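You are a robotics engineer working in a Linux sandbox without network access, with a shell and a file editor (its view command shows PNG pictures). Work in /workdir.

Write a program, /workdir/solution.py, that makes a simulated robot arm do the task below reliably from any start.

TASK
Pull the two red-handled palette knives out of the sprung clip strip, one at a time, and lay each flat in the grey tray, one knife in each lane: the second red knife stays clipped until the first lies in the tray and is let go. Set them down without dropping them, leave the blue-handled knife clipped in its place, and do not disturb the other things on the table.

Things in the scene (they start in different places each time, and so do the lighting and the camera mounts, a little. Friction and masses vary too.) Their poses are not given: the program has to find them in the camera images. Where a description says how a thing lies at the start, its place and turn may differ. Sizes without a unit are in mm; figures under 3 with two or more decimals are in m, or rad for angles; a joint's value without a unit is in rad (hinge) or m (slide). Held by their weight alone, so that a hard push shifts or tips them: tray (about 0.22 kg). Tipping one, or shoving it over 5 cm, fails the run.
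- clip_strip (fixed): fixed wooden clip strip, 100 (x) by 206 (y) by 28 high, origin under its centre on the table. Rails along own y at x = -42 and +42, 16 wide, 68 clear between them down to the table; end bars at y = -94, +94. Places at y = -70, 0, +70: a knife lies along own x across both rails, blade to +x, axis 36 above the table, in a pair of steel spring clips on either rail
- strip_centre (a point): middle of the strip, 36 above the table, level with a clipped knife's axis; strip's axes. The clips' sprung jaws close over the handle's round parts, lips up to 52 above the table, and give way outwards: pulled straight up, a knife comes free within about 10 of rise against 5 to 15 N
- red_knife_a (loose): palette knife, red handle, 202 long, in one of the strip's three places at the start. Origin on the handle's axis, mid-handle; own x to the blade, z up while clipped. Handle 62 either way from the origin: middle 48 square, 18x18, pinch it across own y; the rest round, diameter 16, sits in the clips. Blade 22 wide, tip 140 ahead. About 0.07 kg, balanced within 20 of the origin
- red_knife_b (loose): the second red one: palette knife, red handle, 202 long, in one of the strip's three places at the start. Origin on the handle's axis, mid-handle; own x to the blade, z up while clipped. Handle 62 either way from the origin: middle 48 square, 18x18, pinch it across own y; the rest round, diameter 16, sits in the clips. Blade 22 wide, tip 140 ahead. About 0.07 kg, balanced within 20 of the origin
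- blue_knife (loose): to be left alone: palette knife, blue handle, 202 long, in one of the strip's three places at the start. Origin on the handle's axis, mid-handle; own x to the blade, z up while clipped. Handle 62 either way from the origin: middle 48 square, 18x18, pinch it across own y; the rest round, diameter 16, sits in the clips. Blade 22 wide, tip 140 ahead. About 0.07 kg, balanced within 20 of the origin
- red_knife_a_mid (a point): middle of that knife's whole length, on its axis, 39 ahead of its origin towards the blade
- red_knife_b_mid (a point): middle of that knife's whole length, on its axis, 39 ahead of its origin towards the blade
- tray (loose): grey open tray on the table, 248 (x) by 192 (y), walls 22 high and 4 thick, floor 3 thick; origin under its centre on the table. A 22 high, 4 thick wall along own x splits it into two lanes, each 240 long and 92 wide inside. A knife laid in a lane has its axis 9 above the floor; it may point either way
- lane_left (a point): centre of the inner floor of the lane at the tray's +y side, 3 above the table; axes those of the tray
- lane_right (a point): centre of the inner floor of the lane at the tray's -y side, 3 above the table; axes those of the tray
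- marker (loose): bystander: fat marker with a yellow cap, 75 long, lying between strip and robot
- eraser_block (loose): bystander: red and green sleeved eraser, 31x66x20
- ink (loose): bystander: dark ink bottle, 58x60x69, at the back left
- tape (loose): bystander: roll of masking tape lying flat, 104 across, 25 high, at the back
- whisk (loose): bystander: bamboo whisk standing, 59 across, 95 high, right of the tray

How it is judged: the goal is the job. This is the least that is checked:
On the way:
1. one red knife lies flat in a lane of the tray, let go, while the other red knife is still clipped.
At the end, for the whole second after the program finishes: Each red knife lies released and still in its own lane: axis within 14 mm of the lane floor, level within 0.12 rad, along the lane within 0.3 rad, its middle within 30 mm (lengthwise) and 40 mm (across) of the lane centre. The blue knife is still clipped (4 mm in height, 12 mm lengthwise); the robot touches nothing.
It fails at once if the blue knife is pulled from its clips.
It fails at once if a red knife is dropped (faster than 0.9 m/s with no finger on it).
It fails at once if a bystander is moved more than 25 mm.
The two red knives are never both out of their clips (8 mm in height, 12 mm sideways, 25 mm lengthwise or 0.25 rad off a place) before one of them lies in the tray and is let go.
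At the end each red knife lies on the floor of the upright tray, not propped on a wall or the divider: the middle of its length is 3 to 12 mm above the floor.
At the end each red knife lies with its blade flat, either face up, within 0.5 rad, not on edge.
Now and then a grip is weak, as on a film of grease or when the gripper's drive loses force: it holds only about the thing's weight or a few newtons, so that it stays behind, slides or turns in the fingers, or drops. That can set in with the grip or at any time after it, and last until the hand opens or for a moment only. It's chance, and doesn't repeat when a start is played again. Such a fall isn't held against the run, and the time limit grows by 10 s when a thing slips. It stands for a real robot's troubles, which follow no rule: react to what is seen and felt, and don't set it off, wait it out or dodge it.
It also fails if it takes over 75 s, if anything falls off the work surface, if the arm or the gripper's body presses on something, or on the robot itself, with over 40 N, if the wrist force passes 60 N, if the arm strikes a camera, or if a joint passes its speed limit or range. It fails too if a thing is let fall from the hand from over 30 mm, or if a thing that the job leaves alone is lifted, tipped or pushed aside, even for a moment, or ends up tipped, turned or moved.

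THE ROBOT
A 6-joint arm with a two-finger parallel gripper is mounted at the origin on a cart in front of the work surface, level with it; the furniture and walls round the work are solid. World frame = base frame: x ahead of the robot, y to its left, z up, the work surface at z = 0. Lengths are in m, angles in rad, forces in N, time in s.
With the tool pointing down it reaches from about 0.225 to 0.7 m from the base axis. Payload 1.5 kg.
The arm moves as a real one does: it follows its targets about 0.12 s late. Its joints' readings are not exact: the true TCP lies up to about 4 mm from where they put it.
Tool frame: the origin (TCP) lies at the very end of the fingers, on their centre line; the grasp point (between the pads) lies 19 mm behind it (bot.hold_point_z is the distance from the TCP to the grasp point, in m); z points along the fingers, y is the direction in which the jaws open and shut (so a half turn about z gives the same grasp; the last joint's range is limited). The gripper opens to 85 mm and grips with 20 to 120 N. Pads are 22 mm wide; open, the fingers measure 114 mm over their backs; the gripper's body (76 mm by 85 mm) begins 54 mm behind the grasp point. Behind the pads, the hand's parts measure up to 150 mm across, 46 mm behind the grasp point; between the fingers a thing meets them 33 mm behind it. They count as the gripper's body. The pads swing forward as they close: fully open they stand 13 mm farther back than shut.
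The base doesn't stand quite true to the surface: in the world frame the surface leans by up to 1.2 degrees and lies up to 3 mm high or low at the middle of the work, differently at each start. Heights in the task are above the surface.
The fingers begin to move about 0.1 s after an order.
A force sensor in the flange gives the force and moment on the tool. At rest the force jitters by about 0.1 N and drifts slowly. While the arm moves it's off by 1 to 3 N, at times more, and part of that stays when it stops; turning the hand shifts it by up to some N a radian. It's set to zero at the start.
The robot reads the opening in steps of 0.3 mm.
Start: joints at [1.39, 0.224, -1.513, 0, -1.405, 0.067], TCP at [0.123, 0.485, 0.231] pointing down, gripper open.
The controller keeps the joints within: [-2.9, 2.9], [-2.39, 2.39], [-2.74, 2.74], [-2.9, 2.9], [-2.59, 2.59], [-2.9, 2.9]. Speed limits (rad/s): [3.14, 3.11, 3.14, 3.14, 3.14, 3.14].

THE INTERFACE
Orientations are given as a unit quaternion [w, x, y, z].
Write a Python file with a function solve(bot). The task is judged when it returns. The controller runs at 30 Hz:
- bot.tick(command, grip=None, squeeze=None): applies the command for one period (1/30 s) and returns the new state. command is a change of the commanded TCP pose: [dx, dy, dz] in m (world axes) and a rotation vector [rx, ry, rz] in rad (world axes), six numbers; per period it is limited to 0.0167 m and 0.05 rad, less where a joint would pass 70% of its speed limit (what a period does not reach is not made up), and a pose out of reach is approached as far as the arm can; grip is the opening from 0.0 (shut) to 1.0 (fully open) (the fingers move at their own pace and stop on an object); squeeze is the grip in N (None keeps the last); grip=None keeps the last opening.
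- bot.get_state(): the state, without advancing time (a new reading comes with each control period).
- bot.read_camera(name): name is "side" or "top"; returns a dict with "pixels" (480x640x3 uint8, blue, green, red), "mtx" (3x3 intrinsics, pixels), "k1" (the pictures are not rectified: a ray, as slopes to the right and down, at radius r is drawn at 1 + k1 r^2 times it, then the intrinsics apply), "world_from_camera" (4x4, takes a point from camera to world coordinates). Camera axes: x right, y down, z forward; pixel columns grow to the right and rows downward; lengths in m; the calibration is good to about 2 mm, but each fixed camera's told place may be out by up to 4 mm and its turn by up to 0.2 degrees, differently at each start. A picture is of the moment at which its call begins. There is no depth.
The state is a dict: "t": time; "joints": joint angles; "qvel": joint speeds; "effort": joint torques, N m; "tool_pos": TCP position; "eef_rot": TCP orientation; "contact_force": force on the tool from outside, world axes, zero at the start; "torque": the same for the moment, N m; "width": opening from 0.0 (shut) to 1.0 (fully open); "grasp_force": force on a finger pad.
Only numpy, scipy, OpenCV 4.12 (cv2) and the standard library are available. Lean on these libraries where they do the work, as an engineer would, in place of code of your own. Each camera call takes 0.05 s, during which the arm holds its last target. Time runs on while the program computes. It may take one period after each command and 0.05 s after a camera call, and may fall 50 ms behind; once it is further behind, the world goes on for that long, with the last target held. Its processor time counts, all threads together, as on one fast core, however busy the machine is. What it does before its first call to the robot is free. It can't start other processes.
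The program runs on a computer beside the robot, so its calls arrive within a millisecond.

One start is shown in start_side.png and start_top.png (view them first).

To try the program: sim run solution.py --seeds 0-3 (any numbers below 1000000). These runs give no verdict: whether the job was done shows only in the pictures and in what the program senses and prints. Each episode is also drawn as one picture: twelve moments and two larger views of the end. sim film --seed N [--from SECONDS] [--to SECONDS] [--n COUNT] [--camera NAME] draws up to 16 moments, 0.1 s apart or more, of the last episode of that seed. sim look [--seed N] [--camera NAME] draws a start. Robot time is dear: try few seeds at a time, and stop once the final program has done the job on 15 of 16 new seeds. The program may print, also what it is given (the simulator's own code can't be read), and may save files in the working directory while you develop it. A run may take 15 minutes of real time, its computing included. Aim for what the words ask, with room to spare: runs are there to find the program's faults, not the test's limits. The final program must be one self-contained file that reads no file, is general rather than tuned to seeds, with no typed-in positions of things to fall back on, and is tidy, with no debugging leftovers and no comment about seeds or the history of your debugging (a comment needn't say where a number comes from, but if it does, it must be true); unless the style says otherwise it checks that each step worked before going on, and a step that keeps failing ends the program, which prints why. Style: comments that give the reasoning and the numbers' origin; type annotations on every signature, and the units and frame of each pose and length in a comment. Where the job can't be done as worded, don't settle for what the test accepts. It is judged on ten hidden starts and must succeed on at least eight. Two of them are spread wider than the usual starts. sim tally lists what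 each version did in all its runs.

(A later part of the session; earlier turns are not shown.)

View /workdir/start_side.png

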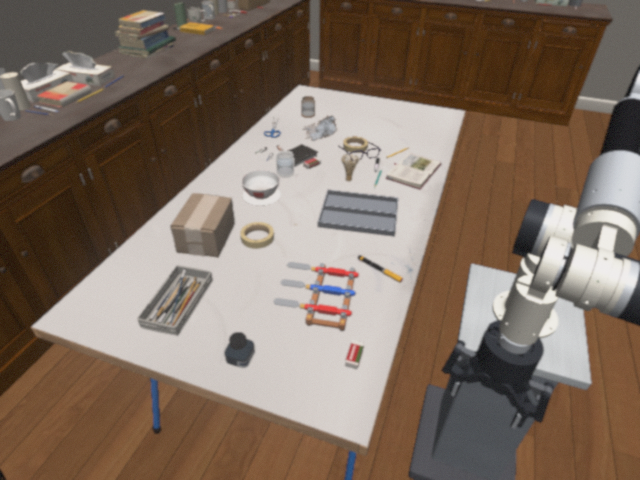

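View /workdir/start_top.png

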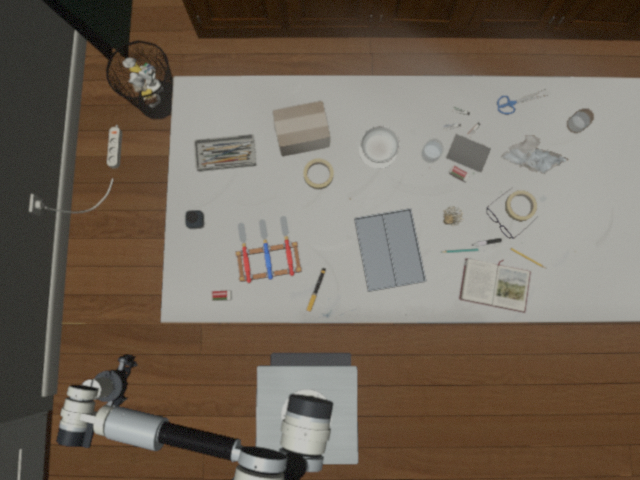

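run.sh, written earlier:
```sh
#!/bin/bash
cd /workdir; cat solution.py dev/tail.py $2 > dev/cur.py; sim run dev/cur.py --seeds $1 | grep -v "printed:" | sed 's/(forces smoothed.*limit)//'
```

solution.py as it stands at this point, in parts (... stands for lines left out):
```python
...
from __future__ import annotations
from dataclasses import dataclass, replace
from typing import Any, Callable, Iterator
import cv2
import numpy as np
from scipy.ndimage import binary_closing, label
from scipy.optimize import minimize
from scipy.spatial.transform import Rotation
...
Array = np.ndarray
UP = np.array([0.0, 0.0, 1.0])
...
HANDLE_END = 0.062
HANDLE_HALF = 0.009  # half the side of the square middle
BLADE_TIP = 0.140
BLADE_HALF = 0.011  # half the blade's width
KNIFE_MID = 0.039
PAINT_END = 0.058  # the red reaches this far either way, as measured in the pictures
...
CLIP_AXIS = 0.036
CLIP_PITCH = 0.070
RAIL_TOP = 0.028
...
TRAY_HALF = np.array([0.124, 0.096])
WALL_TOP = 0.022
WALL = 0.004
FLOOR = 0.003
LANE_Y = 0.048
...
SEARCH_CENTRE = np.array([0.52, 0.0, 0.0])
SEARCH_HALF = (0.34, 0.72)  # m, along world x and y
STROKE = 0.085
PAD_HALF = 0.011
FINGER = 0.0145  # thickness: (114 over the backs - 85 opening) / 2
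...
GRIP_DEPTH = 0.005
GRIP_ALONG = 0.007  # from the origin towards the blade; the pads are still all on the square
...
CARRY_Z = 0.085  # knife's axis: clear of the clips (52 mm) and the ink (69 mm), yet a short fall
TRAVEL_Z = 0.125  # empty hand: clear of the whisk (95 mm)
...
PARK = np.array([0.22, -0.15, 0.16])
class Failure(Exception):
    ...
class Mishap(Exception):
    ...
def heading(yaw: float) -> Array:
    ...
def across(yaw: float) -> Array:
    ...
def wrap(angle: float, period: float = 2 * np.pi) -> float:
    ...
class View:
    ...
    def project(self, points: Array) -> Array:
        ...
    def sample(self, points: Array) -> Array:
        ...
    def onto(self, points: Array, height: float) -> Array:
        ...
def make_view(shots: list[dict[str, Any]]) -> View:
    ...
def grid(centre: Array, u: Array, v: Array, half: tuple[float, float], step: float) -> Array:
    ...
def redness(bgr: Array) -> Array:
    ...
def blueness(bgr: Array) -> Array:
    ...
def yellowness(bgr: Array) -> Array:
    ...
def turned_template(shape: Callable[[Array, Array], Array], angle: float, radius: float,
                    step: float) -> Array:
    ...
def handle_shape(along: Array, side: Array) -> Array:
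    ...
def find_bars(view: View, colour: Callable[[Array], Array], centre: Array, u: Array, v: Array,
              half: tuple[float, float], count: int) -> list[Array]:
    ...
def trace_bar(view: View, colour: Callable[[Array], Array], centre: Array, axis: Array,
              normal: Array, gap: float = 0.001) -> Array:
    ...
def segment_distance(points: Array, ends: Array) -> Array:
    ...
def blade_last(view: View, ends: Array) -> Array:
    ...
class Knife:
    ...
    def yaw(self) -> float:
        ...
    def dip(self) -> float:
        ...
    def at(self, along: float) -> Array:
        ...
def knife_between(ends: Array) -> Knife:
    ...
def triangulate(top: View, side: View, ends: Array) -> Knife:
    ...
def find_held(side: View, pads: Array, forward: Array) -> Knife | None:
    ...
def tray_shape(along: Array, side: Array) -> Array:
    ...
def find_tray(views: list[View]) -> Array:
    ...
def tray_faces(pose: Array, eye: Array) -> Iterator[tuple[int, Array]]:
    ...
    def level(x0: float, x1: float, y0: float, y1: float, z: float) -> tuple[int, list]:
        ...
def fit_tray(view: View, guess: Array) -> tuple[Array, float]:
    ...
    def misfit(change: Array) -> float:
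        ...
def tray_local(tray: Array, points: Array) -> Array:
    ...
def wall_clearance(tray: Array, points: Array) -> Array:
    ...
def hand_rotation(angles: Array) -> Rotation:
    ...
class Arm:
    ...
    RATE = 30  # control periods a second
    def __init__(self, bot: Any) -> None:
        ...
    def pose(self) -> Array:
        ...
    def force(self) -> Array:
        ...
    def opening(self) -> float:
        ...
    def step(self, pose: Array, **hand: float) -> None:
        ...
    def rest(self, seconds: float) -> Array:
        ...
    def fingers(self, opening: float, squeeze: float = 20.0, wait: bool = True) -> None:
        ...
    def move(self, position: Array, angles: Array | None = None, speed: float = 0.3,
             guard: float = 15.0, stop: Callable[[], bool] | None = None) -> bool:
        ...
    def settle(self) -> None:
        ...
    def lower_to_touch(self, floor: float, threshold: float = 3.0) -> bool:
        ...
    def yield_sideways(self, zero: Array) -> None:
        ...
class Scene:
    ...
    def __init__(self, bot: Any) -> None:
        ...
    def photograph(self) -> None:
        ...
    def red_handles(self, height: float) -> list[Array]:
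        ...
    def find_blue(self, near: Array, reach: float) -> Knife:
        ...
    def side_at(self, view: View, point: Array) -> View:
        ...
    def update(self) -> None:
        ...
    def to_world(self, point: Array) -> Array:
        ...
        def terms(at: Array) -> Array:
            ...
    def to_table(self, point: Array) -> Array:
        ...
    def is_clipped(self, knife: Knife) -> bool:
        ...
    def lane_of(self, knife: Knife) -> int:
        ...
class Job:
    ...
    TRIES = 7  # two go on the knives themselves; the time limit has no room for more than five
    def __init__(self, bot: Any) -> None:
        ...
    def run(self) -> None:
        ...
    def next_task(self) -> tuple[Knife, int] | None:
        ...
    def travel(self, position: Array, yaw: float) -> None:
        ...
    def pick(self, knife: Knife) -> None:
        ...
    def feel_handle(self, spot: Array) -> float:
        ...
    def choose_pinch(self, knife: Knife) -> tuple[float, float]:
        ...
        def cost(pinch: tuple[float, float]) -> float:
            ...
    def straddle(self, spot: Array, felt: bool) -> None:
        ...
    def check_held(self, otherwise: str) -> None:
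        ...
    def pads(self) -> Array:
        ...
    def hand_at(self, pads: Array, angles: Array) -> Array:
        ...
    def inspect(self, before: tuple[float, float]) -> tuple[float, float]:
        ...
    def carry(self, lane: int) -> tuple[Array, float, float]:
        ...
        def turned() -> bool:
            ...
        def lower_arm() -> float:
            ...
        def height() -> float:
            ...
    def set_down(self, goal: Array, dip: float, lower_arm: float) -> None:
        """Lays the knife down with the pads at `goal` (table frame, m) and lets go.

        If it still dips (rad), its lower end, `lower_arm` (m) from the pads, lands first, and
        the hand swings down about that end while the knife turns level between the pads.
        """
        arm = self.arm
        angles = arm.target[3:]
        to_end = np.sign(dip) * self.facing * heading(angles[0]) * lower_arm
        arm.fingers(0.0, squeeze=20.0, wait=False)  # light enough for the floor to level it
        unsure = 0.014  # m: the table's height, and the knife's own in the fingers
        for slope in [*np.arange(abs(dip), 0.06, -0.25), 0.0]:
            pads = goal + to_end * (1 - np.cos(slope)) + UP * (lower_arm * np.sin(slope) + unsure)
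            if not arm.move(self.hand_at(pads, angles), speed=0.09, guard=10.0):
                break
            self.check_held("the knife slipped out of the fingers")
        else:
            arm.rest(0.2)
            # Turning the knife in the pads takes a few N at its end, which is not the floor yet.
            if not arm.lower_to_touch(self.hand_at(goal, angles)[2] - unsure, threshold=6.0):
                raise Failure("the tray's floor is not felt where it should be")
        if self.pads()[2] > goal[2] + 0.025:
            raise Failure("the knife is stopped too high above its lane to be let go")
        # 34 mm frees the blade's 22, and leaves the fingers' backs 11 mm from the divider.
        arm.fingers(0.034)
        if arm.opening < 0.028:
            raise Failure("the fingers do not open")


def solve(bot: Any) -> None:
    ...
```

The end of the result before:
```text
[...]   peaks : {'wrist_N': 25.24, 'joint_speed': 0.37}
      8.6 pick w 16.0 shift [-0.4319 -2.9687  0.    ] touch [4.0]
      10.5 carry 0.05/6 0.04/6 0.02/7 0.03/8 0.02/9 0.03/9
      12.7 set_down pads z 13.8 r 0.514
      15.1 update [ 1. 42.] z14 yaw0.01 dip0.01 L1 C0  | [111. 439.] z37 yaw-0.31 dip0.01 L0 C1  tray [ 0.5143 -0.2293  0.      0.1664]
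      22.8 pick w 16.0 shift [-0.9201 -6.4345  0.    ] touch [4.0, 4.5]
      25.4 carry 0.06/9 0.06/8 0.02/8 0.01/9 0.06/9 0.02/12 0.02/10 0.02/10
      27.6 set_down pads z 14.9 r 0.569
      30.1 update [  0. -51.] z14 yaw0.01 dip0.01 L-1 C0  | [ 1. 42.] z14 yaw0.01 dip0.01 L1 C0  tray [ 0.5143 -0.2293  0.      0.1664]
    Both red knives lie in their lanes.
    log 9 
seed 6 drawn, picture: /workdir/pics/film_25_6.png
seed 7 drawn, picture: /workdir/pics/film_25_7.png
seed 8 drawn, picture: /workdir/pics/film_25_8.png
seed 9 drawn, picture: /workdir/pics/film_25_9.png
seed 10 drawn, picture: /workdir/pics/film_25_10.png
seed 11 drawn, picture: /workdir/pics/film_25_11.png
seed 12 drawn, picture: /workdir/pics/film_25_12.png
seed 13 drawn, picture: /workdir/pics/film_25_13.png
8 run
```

```bash
cd /workdir; cat > dev/gf.py <<'E'
import sys,pickle,numpy as np
for k in sys.argv[1:]:
    log,pics=pickle.load(open(f'logs/{k}.pkl','rb'))
    g=np.array([s['grasp_force'] for t,s in log if t=='carry']);w=np.array([s['width']*85 for t,s in log if t=='carry'])
    print(k,'carry force %.0f-%.0f width %.1f-%.1f'%(g.min(),g.max(),w.min(),w.max()))
E
python3 dev/gf.py $(seq 0 11)
```

View /workdir/pics/film_25_12.png

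```text
0 carry force 69-70 width 16.0-16.0
1 carry force 69-70 width 16.0-16.0
2 carry force 70-73 width 15.7-16.0
3 carry force 71-72 width 15.7-16.0
4 carry force 70-73 width 15.7-16.0
5 carry force 70-71 width 16.0-16.0
6 carry force 70-71 width 16.0-16.0
7 carry force 70-71 width 16.0-16.0
8 carry force 71-72 width 15.7-16.0
9 carry force 69-69 width 16.0-16.0
10 carry force 69-73 width 15.7-16.0
11 carry force 69-69 width 16.0-16.0
```

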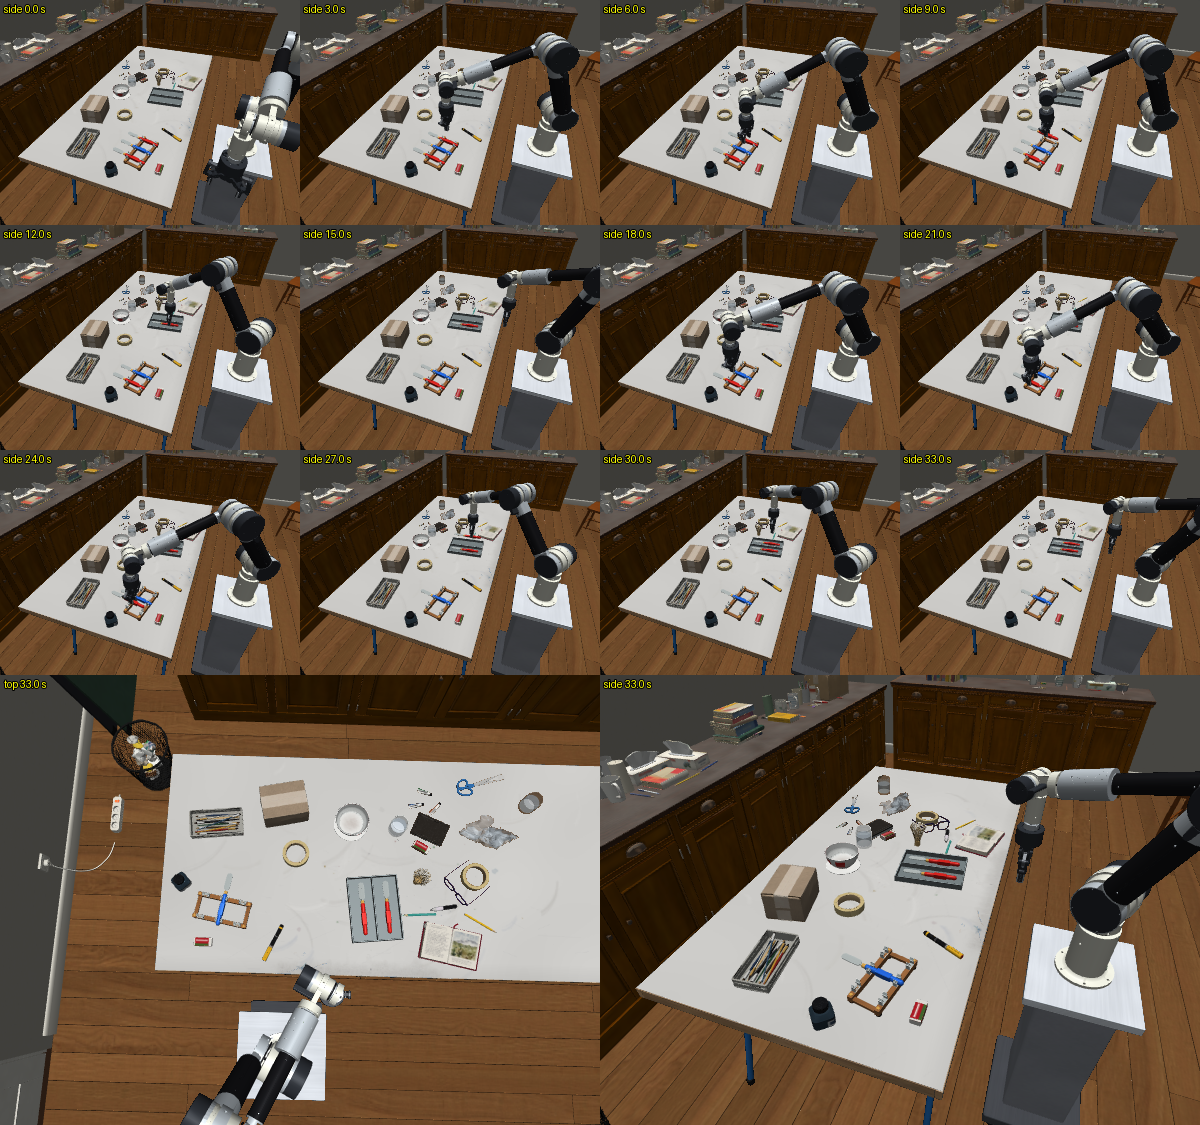

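```bash
cd /workdir; python3 - <<'E'
s=open('solution.py').read()
s=s.replace('''threshold=6.0):
                raise Failure("the tray's floor is not felt where it should be")
''','''threshold=6.0):
                raise Failure("the tray's floor is not felt where it should be")
            if abs(dip) < 0.06 and abs(self.pads()[2] - goal[2]) < 0.01:  # a clean landing
                self.scene.touches.append(arm.pose[:3] - UP * (goal[2] - GRIP_DEPTH))
''')
open('solution.py','w').write(s)
E
cat > dev/inj_drop.py <<'E'

# drop the first knife part-way along the carry
_carry=Job.carry;DONE=[]
def carry(self,lane):
    if not DONE:
        DONE.append(1);arm=self.arm;y0=arm.pose[1];y1=self.scene.tray[1]+0.045
        f=FRAC[int(abs(self.scene.tray[0])*1e4)%len(FRAC)];print('  inject drop at',f)
        st=arm.step
        def step(p,**k):
            if (y0-arm.pose[1])/(y0-y1)>=f-0.01:
                arm.step=st;st(p,grip=0.4)
                for i in range(5): st(p)
                st(p,grip=0);return
            st(p,**k)
        arm.step=step
    return _carry(self,lane)
Job.carry=carry
FRAC=[0,0.15,0.45,0.6,0.8,0.9]
E
dev/run.sh 14-17 dev/inj_drop.py
```

```text
seed 14: ran (39.86 s, 1.11 s of it while the program computed)
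  peaks : {'wrist_N': 22.42, 'joint_speed': 0.41}
      8.6 pick w 16.0 shift [ 0.3265 -1.464   0.    ] touch [-0.5]
      inject drop at 0
    9.2 s: the knife slipped out of the fingers; looking again
      11.4 update [-68. 283.] z48 yaw-0.02 dip-0.00 L0 C0  | [-67. 353.] z37 yaw-0.02 dip-0.01 L0 C1  tray [ 0.6157 -0.1386  0.      0.239 ]
      17.8 pick w 16.7 shift [ 0.3265 -1.464   0.    ] touch [-0.5]
      19.2 carry -0.01/9 -0.01/9 -0.01/9 -0.01/7 -0.01/8 -0.00/8
      21.7 set_down pads z 10.7 r 0.585
      24.2 update [-1. 51.] z14 yaw0.01 dip-0.05 L1 C0  | [-62. 362.] z37 yaw-0.03 dip-0.01 L0 C1  tray [ 0.6188 -0.1453  0.      0.2557]
      31.6 pick w 16.0 shift [ 0.7657 -3.4152  0.    ] touch [-0.5, -0.2, -1.1]
      33.8 carry -0.01/9 -0.01/9 -0.01/9 0.01/7 -0.01/8 -0.01/6 -0.01/6
      35.9 set_down pads z 11.9 r 0.632
      38.6 update [ -1. -44.] z13 yaw0.01 dip-0.03 L-1 C0  | [-1. 51.] z14 yaw0.01 dip-0.05 L1 C0  tray [ 0.6188 -0.1453  0.      0.2557]
    Both red knives lie in their lanes.
    log 12 
seed 15: ran (50.88 s, 1.38 s of it while the program computed)
  peaks : {'wrist_N': 25.69, 'joint_speed': 0.42}
      8.8 pick w 16.0 shift [-0.9346 -3.3729  0.    ] touch [2.7]
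      inject drop at 0.6
    10.3 s: the knife slipped out of the fingers; looking again
      12.5 update [  5. 130.] z10 yaw-0.16 dip-0.03 L0 C0  | [ 58. 364.] z37 yaw-0.51 dip0.01 L0 C1  tray [ 0.5818 -0.1315  0.      0.2442]
      19.4 pick w 0.0 shift [-0.9346 -3.3729  0.    ] touch [2.7]
    19.4 s: the knife slipped out of the fingers; looking again
      21.6 update [  4. 128.] z10 yaw-0.23 dip-0.03 L0 C0  | [ 58. 364.] z37 yaw-0.51 dip0.01 L0 C1  tray [ 0.5818 -0.1315  0.      0.2442]
      28.6 pick w 16.0 shift [-0.9346 -3.3729  0.    ] touch [2.7]
      29.6 carry -0.04/7 0.03/5 0.03/6 -0.04/7 -0.02/-14 -0.01/-13 -0.02/-13
      32.3 set_down pads z 9.7 r 0.530
      34.7 update [ 59. 364.] z37 yaw-0.51 dip0.01 L0 C1  | [-1. 44.] z14 yaw0.01 dip-0.04 L1 C0  tray [ 0.5818 -0.1311  0.      0.2451]
      42.3 pick w 16.0 shift [-1.4677 -5.3005  0.    ] touch [2.7, -1.9, 4.2]
      44.6 carry -0.15/8 0.00/7 0.01/6 -0.15/8 -0.01/8 -0.01/8 -0.00/9
      46.9 set_down pads z 10.6 r 0.593
      49.5 update [ -1. -48.] z14 yaw-0.01 dip0.01 L-1 C0  | [-1. 44.] z14 yaw0.01 dip-0.04 L1 C0  tray [ 0.5818 -0.1311  0.      0.2451]
    Both red knives lie in their lanes.
    log 15 
seed 16: ran (46.93 s, 2.06 s of it while the program computed)
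  peaks : {'wrist_N': 21.78, 'joint_speed': 0.34}
      8.6 pick w 16.0 shift [0.3181 3.4855 0.    ] touch [2.8]
      inject drop at 0.45
    10.1 s: the knife slipped out of the fingers; looking again
      12.3 update [ 82. 555.] z36 yaw-0.36 dip-0.00 L0 C1  | [ 15. 123.] z14 yaw0.08 dip-0.03 L0 C0  tray [ 0.5447 -0.1964  0.      0.2736]
    15.4 s: something is in the way of the fingers; looking again
      17.9 update [ 82. 555.] z36 yaw-0.36 dip-0.00 L0 C1  | [ 15. 123.] z14 yaw0.08 dip-0.03 L0 C0  tray [ 0.5447 -0.1964  0.      0.2736]
    20.9 s: something is in the way of the fingers; looking again
      23.4 update [ 82. 555.] z36 yaw-0.36 dip-0.00 L0 C1  | [ 15. 123.] z14 yaw0.08 dip-0.03 L0 C0  tray [ 0.5445 -0.1963  0.      0.2732]
    26.5 s: something is in the way of the fingers; looking again
      28.8 update [ 82. 555.] z36 yaw-0.36 dip-0.00 L0 C1  | [ 15. 123.] z14 yaw0.08 dip-0.03 L0 C0  tray [ 0.5445 -0.1963  0.      0.2732]
    32.0 s: something is in the way of the fingers; looking again
      34.4 update [ 82. 555.] z36 yaw-0.36 dip-0.00 L0 C1  | [ 15. 123.] z14 yaw0.08 dip-0.03 L0 C0  tray [ 0.5445 -0.1963  0.      0.2732]
    37.7 s: something is in the way of the fingers; looking again
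      40.2 update [ 82. 555.] z36 yaw-0.36 dip-0.00 L0 C1  | [ 15. 123.] z14 yaw0.08 dip-0.03 L0 C0  tray [ 0.5445 -0.1963  0.      0.2732]
    43.2 s: something is in the way of the fingers; looking again
      45.6 update [ 82. 555.] z36 yaw-0.36 dip-0.00 L0 C1  | [ 15. 123.] z14 yaw0.08 dip-0.03 L0 C0  tray [ 0.5445 -0.1963  0.      0.2732]
    Stopped: the knives are not both in their lanes after 7 tries.
    log 14 0.00/12 0.00/12 0.00/7 0.11/-2
seed 17: ran (42.0 s, 1.13 s of it while the program computed)
  peaks : {'wrist_N': 17.39, 'joint_speed': 0.38}
      8.6 pick w 16.0 shift [-0.2355 -2.9907  0.    ] touch [6.0]
      inject drop at 0.15
    9.7 s: the knife slipped out of the fingers; looking again
      12.0 update [-29. 445.] z36 yaw0.13 dip-0.00 L0 C1  | [ -2. 208.] z13 yaw-0.04 dip-0.05 L0 C0  tray [ 0.5666 -0.2059  0.     -0.2029]
      19.0 pick w 16.0 shift [-0.2355 -2.9907  0.    ] touch [6.0]
      20.2 carry 0.00/17 -0.00/17 0.00/17 -0.06/15 -0.05/16 -0.07/13 -0.08/11
      22.8 set_down pads z 10.3 r 0.571
      25.3 update [ 4. 43.] z13 yaw0.01 dip0.01 L1 C0  | [-29. 445.] z36 yaw0.13 dip-0.00 L0 C1  tray [ 0.5666 -0.2059  0.     -0.2029]
      32.9 pick w 16.0 shift [-0.2355 -2.9907  0.    ] touch [6.0, 8.5]
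      35.9 carry 0.05/22 0.06/23 0.03/21 -0.00/17 0.05/22 -0.02/13 -0.01/9 -0.01/9 -0.00/9
      38.2 set_down pads z 10.0 r 0.583
      40.7 update [ -1. -48.] z13 yaw-0.00 dip0.01 L-1 C0  | [ 4. 43.] z13 yaw0.01 dip0.01 L1 C0  tray [ 0.5667 -0.2059  0.     -0.2021]
    Both red knives lie in their lanes.
    log 13 
seed 14 drawn, picture: /workdir/pics/film_29_14.png
seed 15 drawn, picture: /workdir/pics/film_29_15.png
seed 16 drawn, picture: /workdir/pics/film_29_16.png
seed 17 drawn, picture: /workdir/pics/film_29_17.png
4 run
```

```bash
cd /workdir; cat > dev/looks.py <<'E'
import sys,pickle;sys.path.insert(0,'.')
from solution import *
rows=[]
for a in sys.argv[1:]:
    k,i=a.split(':');log,pics=pickle.load(open(f'logs/{k}.pkl','rb'))
    tops=[j for j,p in enumerate(pics) if p[0]=='top'][::2];j=tops[int(i)];r=[]
    for v in (make_view([pics[j][2],pics[j+1][2]]),make_view([pics[j+2][2],pics[j+3][2]])):
        r.append(v.sample(grid(np.array([.55,0,.012]),-heading(0),-across(0),(.21,.42),.001)).astype('u1'))
    rows.append(np.hstack(r))
cv2.imwrite('dev/z.png',np.vstack(rows))
E
python3 dev/looks.py 12:1 15:1 15:3 14:1 13:1
cat > dev/tl.py <<'E'
import sys,pickle,numpy as np
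np.set_printoptions(precision=1,suppress=True,linewidth=200)
log,pics=pickle.load(open(f'logs/{sys.argv[1]}.pkl','rb'))
for i,(t,s) in enumerate(log):
    if float(sys.argv[2])<s['t']<float(sys.argv[3]) and i%int(sys.argv[4])==0: print('%.2f'%s['t'],t,s['tool_pos']*1e3,s['contact_force'],'%.1f %.1f'%(s['width']*85,s['grasp_force']))
E
python3 dev/tl.py 15 15 19.5 3; echo; python3 dev/tl.py 12 18.5 22 3
```

View /workdir/dev/z.png

```text
15.04 pick [522.3 -10.1  32.8] [ 1.6 -2.3 -0. ] 34.0 0.0
15.14 pick [522.1 -10.1  29.6] [ 1.4 -1.9  0.3] 34.0 0.0
15.24 pick [522.6 -10.1  29.5] [ 1.2 -1.9  0.7] 34.0 0.0
15.34 pick [522.8 -10.1  29.5] [ 1.3 -1.9  0.4] 34.0 0.0
15.44 pick [522.8 -10.1  29.2] [ 1.2 -2.5  0.8] 34.0 0.0
15.54 pick [522.7 -10.1  28.1] [ 1.3 -2.2  1. ] 34.0 0.0
15.64 pick [522.5 -10.1  26.2] [ 1.  -2.3  0.6] 34.0 0.0
15.74 pick [522.4 -10.1  24.5] [ 1.6 -2.2  0.3] 34.0 0.0
15.84 pick [522.4 -10.1  23. ] [ 1.4 -2.1  0.4] 34.0 0.0
15.94 pick [522.4 -10.1  21.5] [ 1.4 -2.6  0.9] 34.0 0.0
16.04 pick [522.4 -10.1  19.9] [ 1.3 -2.5  0.4] 34.0 0.0
16.14 pick [522.4 -10.1  18.4] [ 1.4 -2.2  0.8] 34.0 0.0
16.24 pick [522.4 -10.1  16.9] [ 1.6 -2.   0.4] 34.0 0.0
16.34 pick [522.4 -10.1  15.4] [ 1.4 -1.8  0.3] 34.0 0.0
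16.44 pick [522.4 -10.1  13.9] [ 1.3 -2.3  0.5] 34.0 0.0
16.54 pick [522.4 -10.1  12.4] [ 1.1 -2.   0.4] 34.0 0.0
16.64 pick [522.4 -10.1  10.9] [ 1.6 -2.6  0.8] 34.0 0.0
16.74 pick [522.4 -10.1   9.4] [ 1.1 -2.3  0.7] 34.0 0.0
16.84 pick [522.4 -10.1   7.9] [ 1.2 -2.3  0.9] 34.0 0.0
16.94 pick [522.4 -10.1   6.4] [ 1.4 -2.6  0.5] 34.0 0.0
17.04 pick [522.4 -10.1   4.9] [ 1.5 -2.4  0.7] 34.0 0.0
17.14 pick [522.3 -10.1   3.6] [ 1.6 -2.1  0.3] 34.0 0.0
17.24 pick [522.3 -10.1   3.6] [ 1.3 -2.2  0.7] 34.0 0.0
17.34 pick [522.3 -10.1   3.6] [ 1.4 -2.4  0.3] 30.6 0.0
17.44 pick [522.3 -10.1   3.6] [ 1.1 -3.1  2. ] 17.4 24.0
17.54 pick [522.3 -10.1   3.6] [ 0.9 -3.   2.8] 17.4 24.1
17.64 pick [522.4 -10.1   3.8] [ 3.2 -2.5  8.1] 16.0 72.8
17.74 pick [522.4 -10.1   3.8] [ 3.1 -2.6  4.7] 16.0 72.5
17.84 pick [522.4 -10.1   3.8] [ 2.9 -2.5  3.3] 16.0 72.3
17.94 pick [521.8 -10.1   4. ] [ 1.1 -2.3 -0.3] 16.0 71.8
18.04 pick [521.6 -10.1   5. ] [ 1.1 -2.2 -0.2] 16.0 71.8
18.14 pick [521.2 -10.1   7.4] [ 1.2 -3.  -0.6] 16.0 71.8
18.24 pick [520.6 -10.2  10.8] [ 1.9 -2.8 -1.2] 16.0 71.8
18.34 pick [519.8 -10.2  14.7] [ 1.2 -2.2 -0.8] 16.0 71.8
18.44 pick [520.6 -10.2  19.7] [ 1.4 -2.9 -1. ] 16.0 71.8
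18.54 pick [521.7 -10.1  24.4] [ 1.5 -2.4 -1. ] 16.0 71.8
18.64 pick [522.1 -10.1  27.8] [ 1.2 -2.2 -0.6] 16.0 71.8
18.74 pick [522.2 -10.1  29.8] [ 1.4 -2.3 -0.8] 17.4 25.9
18.84 pick [521.7 -10.1  32.1] [ 1.3 -1.5 -0.8] 17.7 4.6
18.94 pick [521.5 -10.1  40.2] [ 0.7 -2.3 -0.4] 8.5 0.0
19.04 pick [522.2 -10.1  53.8] [ 1.1 -2.6 -0.5] 0.0 0.0
19.14 pick [522.9 -10.1  68.1] [ 1.1 -2.2 -0. ] 0.0 0.0
19.24 pick [523.3 -10.1  78.5] [ 1.  -2.6  0.6] 0.0 0.0
19.34 pick [523.2 -10.1  82. ] [ 1.2 -2.1  0.6] 0.0 0.0
19.44  [522.7 -10.1  82. ] [ 0.8 -2.  -0. ] 0.0 0.0

18.61 carry [538.3 -35.   84.9] [ 0.2 -1.  -1.3] 16.7 70.1
18.71 carry [548.5 -55.   84.1] [-0.7  1.  -1.7] 16.7 70.0
18.81 carry [561.4 -76.7  84.5] [-0.1  1.4 -0.9] 16.7 70.1
18.91 carry [571.7 -94.5  84. ] [ 0.8  0.  -1.7] 16.7 70.1
19.06 carry [ 575.9 -103.8   82.3] [ 0.2  0.4 -1. ] 16.7 70.1
19.16 carry [ 575.5 -103.8   81.7] [-0.3  0.5 -0.8] 16.7 70.1
19.31 set_down [ 575.6 -103.8   81.3] [-0.3  0.9 -1.1] 16.7 70.1
19.41 set_down [ 575.3 -103.7   80. ] [-0.2  0.7 -0. ] 16.7 70.1
19.51 set_down [ 577.4 -104.    75.3] [0.1 0.5 0.1] 16.7 70.1
19.61 set_down [ 578.3 -104.1   64.4] [-0.2  0.8  0. ] 16.7 70.1
19.71 set_down [ 576.4 -103.9   49.7] [ 0.4  0.3 -1.3] 16.7 70.1
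19.81 set_down [ 575.5 -103.8   36.4] [-0.3  1.1 -1.4] 16.7 70.1
19.91 set_down [ 575.1 -103.7   26.5] [ 0.5  0.6 -0.3] 16.7 70.1
20.01 set_down [ 574.9 -103.4   21.9] [-0.3  0.6 -1. ] 16.7 70.1
20.11 set_down [ 575.3 -103.4   21.4] [-0.6  0.9 -0.4] 16.7 70.1
20.21 set_down [ 575.4 -103.4   21.4] [-0.4  0.8 -0.4] 16.7 70.1
20.31 set_down [ 575.6 -103.5   21.4] [-0.3  0.4 -0.7] 16.7 70.1
20.41 set_down [ 575.9 -103.5   21. ] [-0.3  0.5 -0.6] 16.7 70.1
20.51 set_down [ 575.5 -103.4   19.2] [-0.3  0.5 -0.7] 16.7 70.1
20.61 set_down [ 575.3 -103.3   17.3] [ 0.   0.6 -0.5] 16.7 70.1
20.71 set_down [ 575.3 -103.2   15.7] [ 0.4  0.7 -0.4] 16.7 70.1
20.81 set_down [ 575.3 -103.2   14.2] [-0.4  0.6 -0.7] 16.7 70.1
20.91 set_down [ 575.3 -103.2   12.7] [-0.1  0.5 -0.9] 16.7 70.1
21.01 set_down [ 575.3 -103.2   11.2] [-0.4  0.7 -0.7] 16.7 70.1
21.11 set_down [ 575.3 -103.2    9.7] [ 0.   0.9 -0.4] 16.7 70.1
21.21 set_down [ 575.3 -103.2    8.2] [-0.3  0.8 -0.7] 16.7 70.1
21.31 set_down [ 575.4 -103.2    6.8] [-1.4  0.9  6.5] 16.7 75.4
21.41 set_down [ 575.4 -103.2    6.7] [-2.7  1.4 14.5] 16.7 79.6
21.51 set_down [ 575.8 -103.2    5.9] [-0.3  2.1  2.2] 30.0 1.1
21.61 set_down [ 575.8 -103.2    5.5] [-0.8  3.   6.7] 34.0 3.2
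21.71 set_down [ 575.8 -103.2    5.5] [-1.1  2.6  6.6] 34.0 3.2
21.81  [ 575.8 -103.2    5.5] [-0.6  2.6  6.9] 34.0 3.2
21.91  [ 574.9 -103.2    6.6] [ 0.9  0.1 -1.5] 34.0 0.0
```

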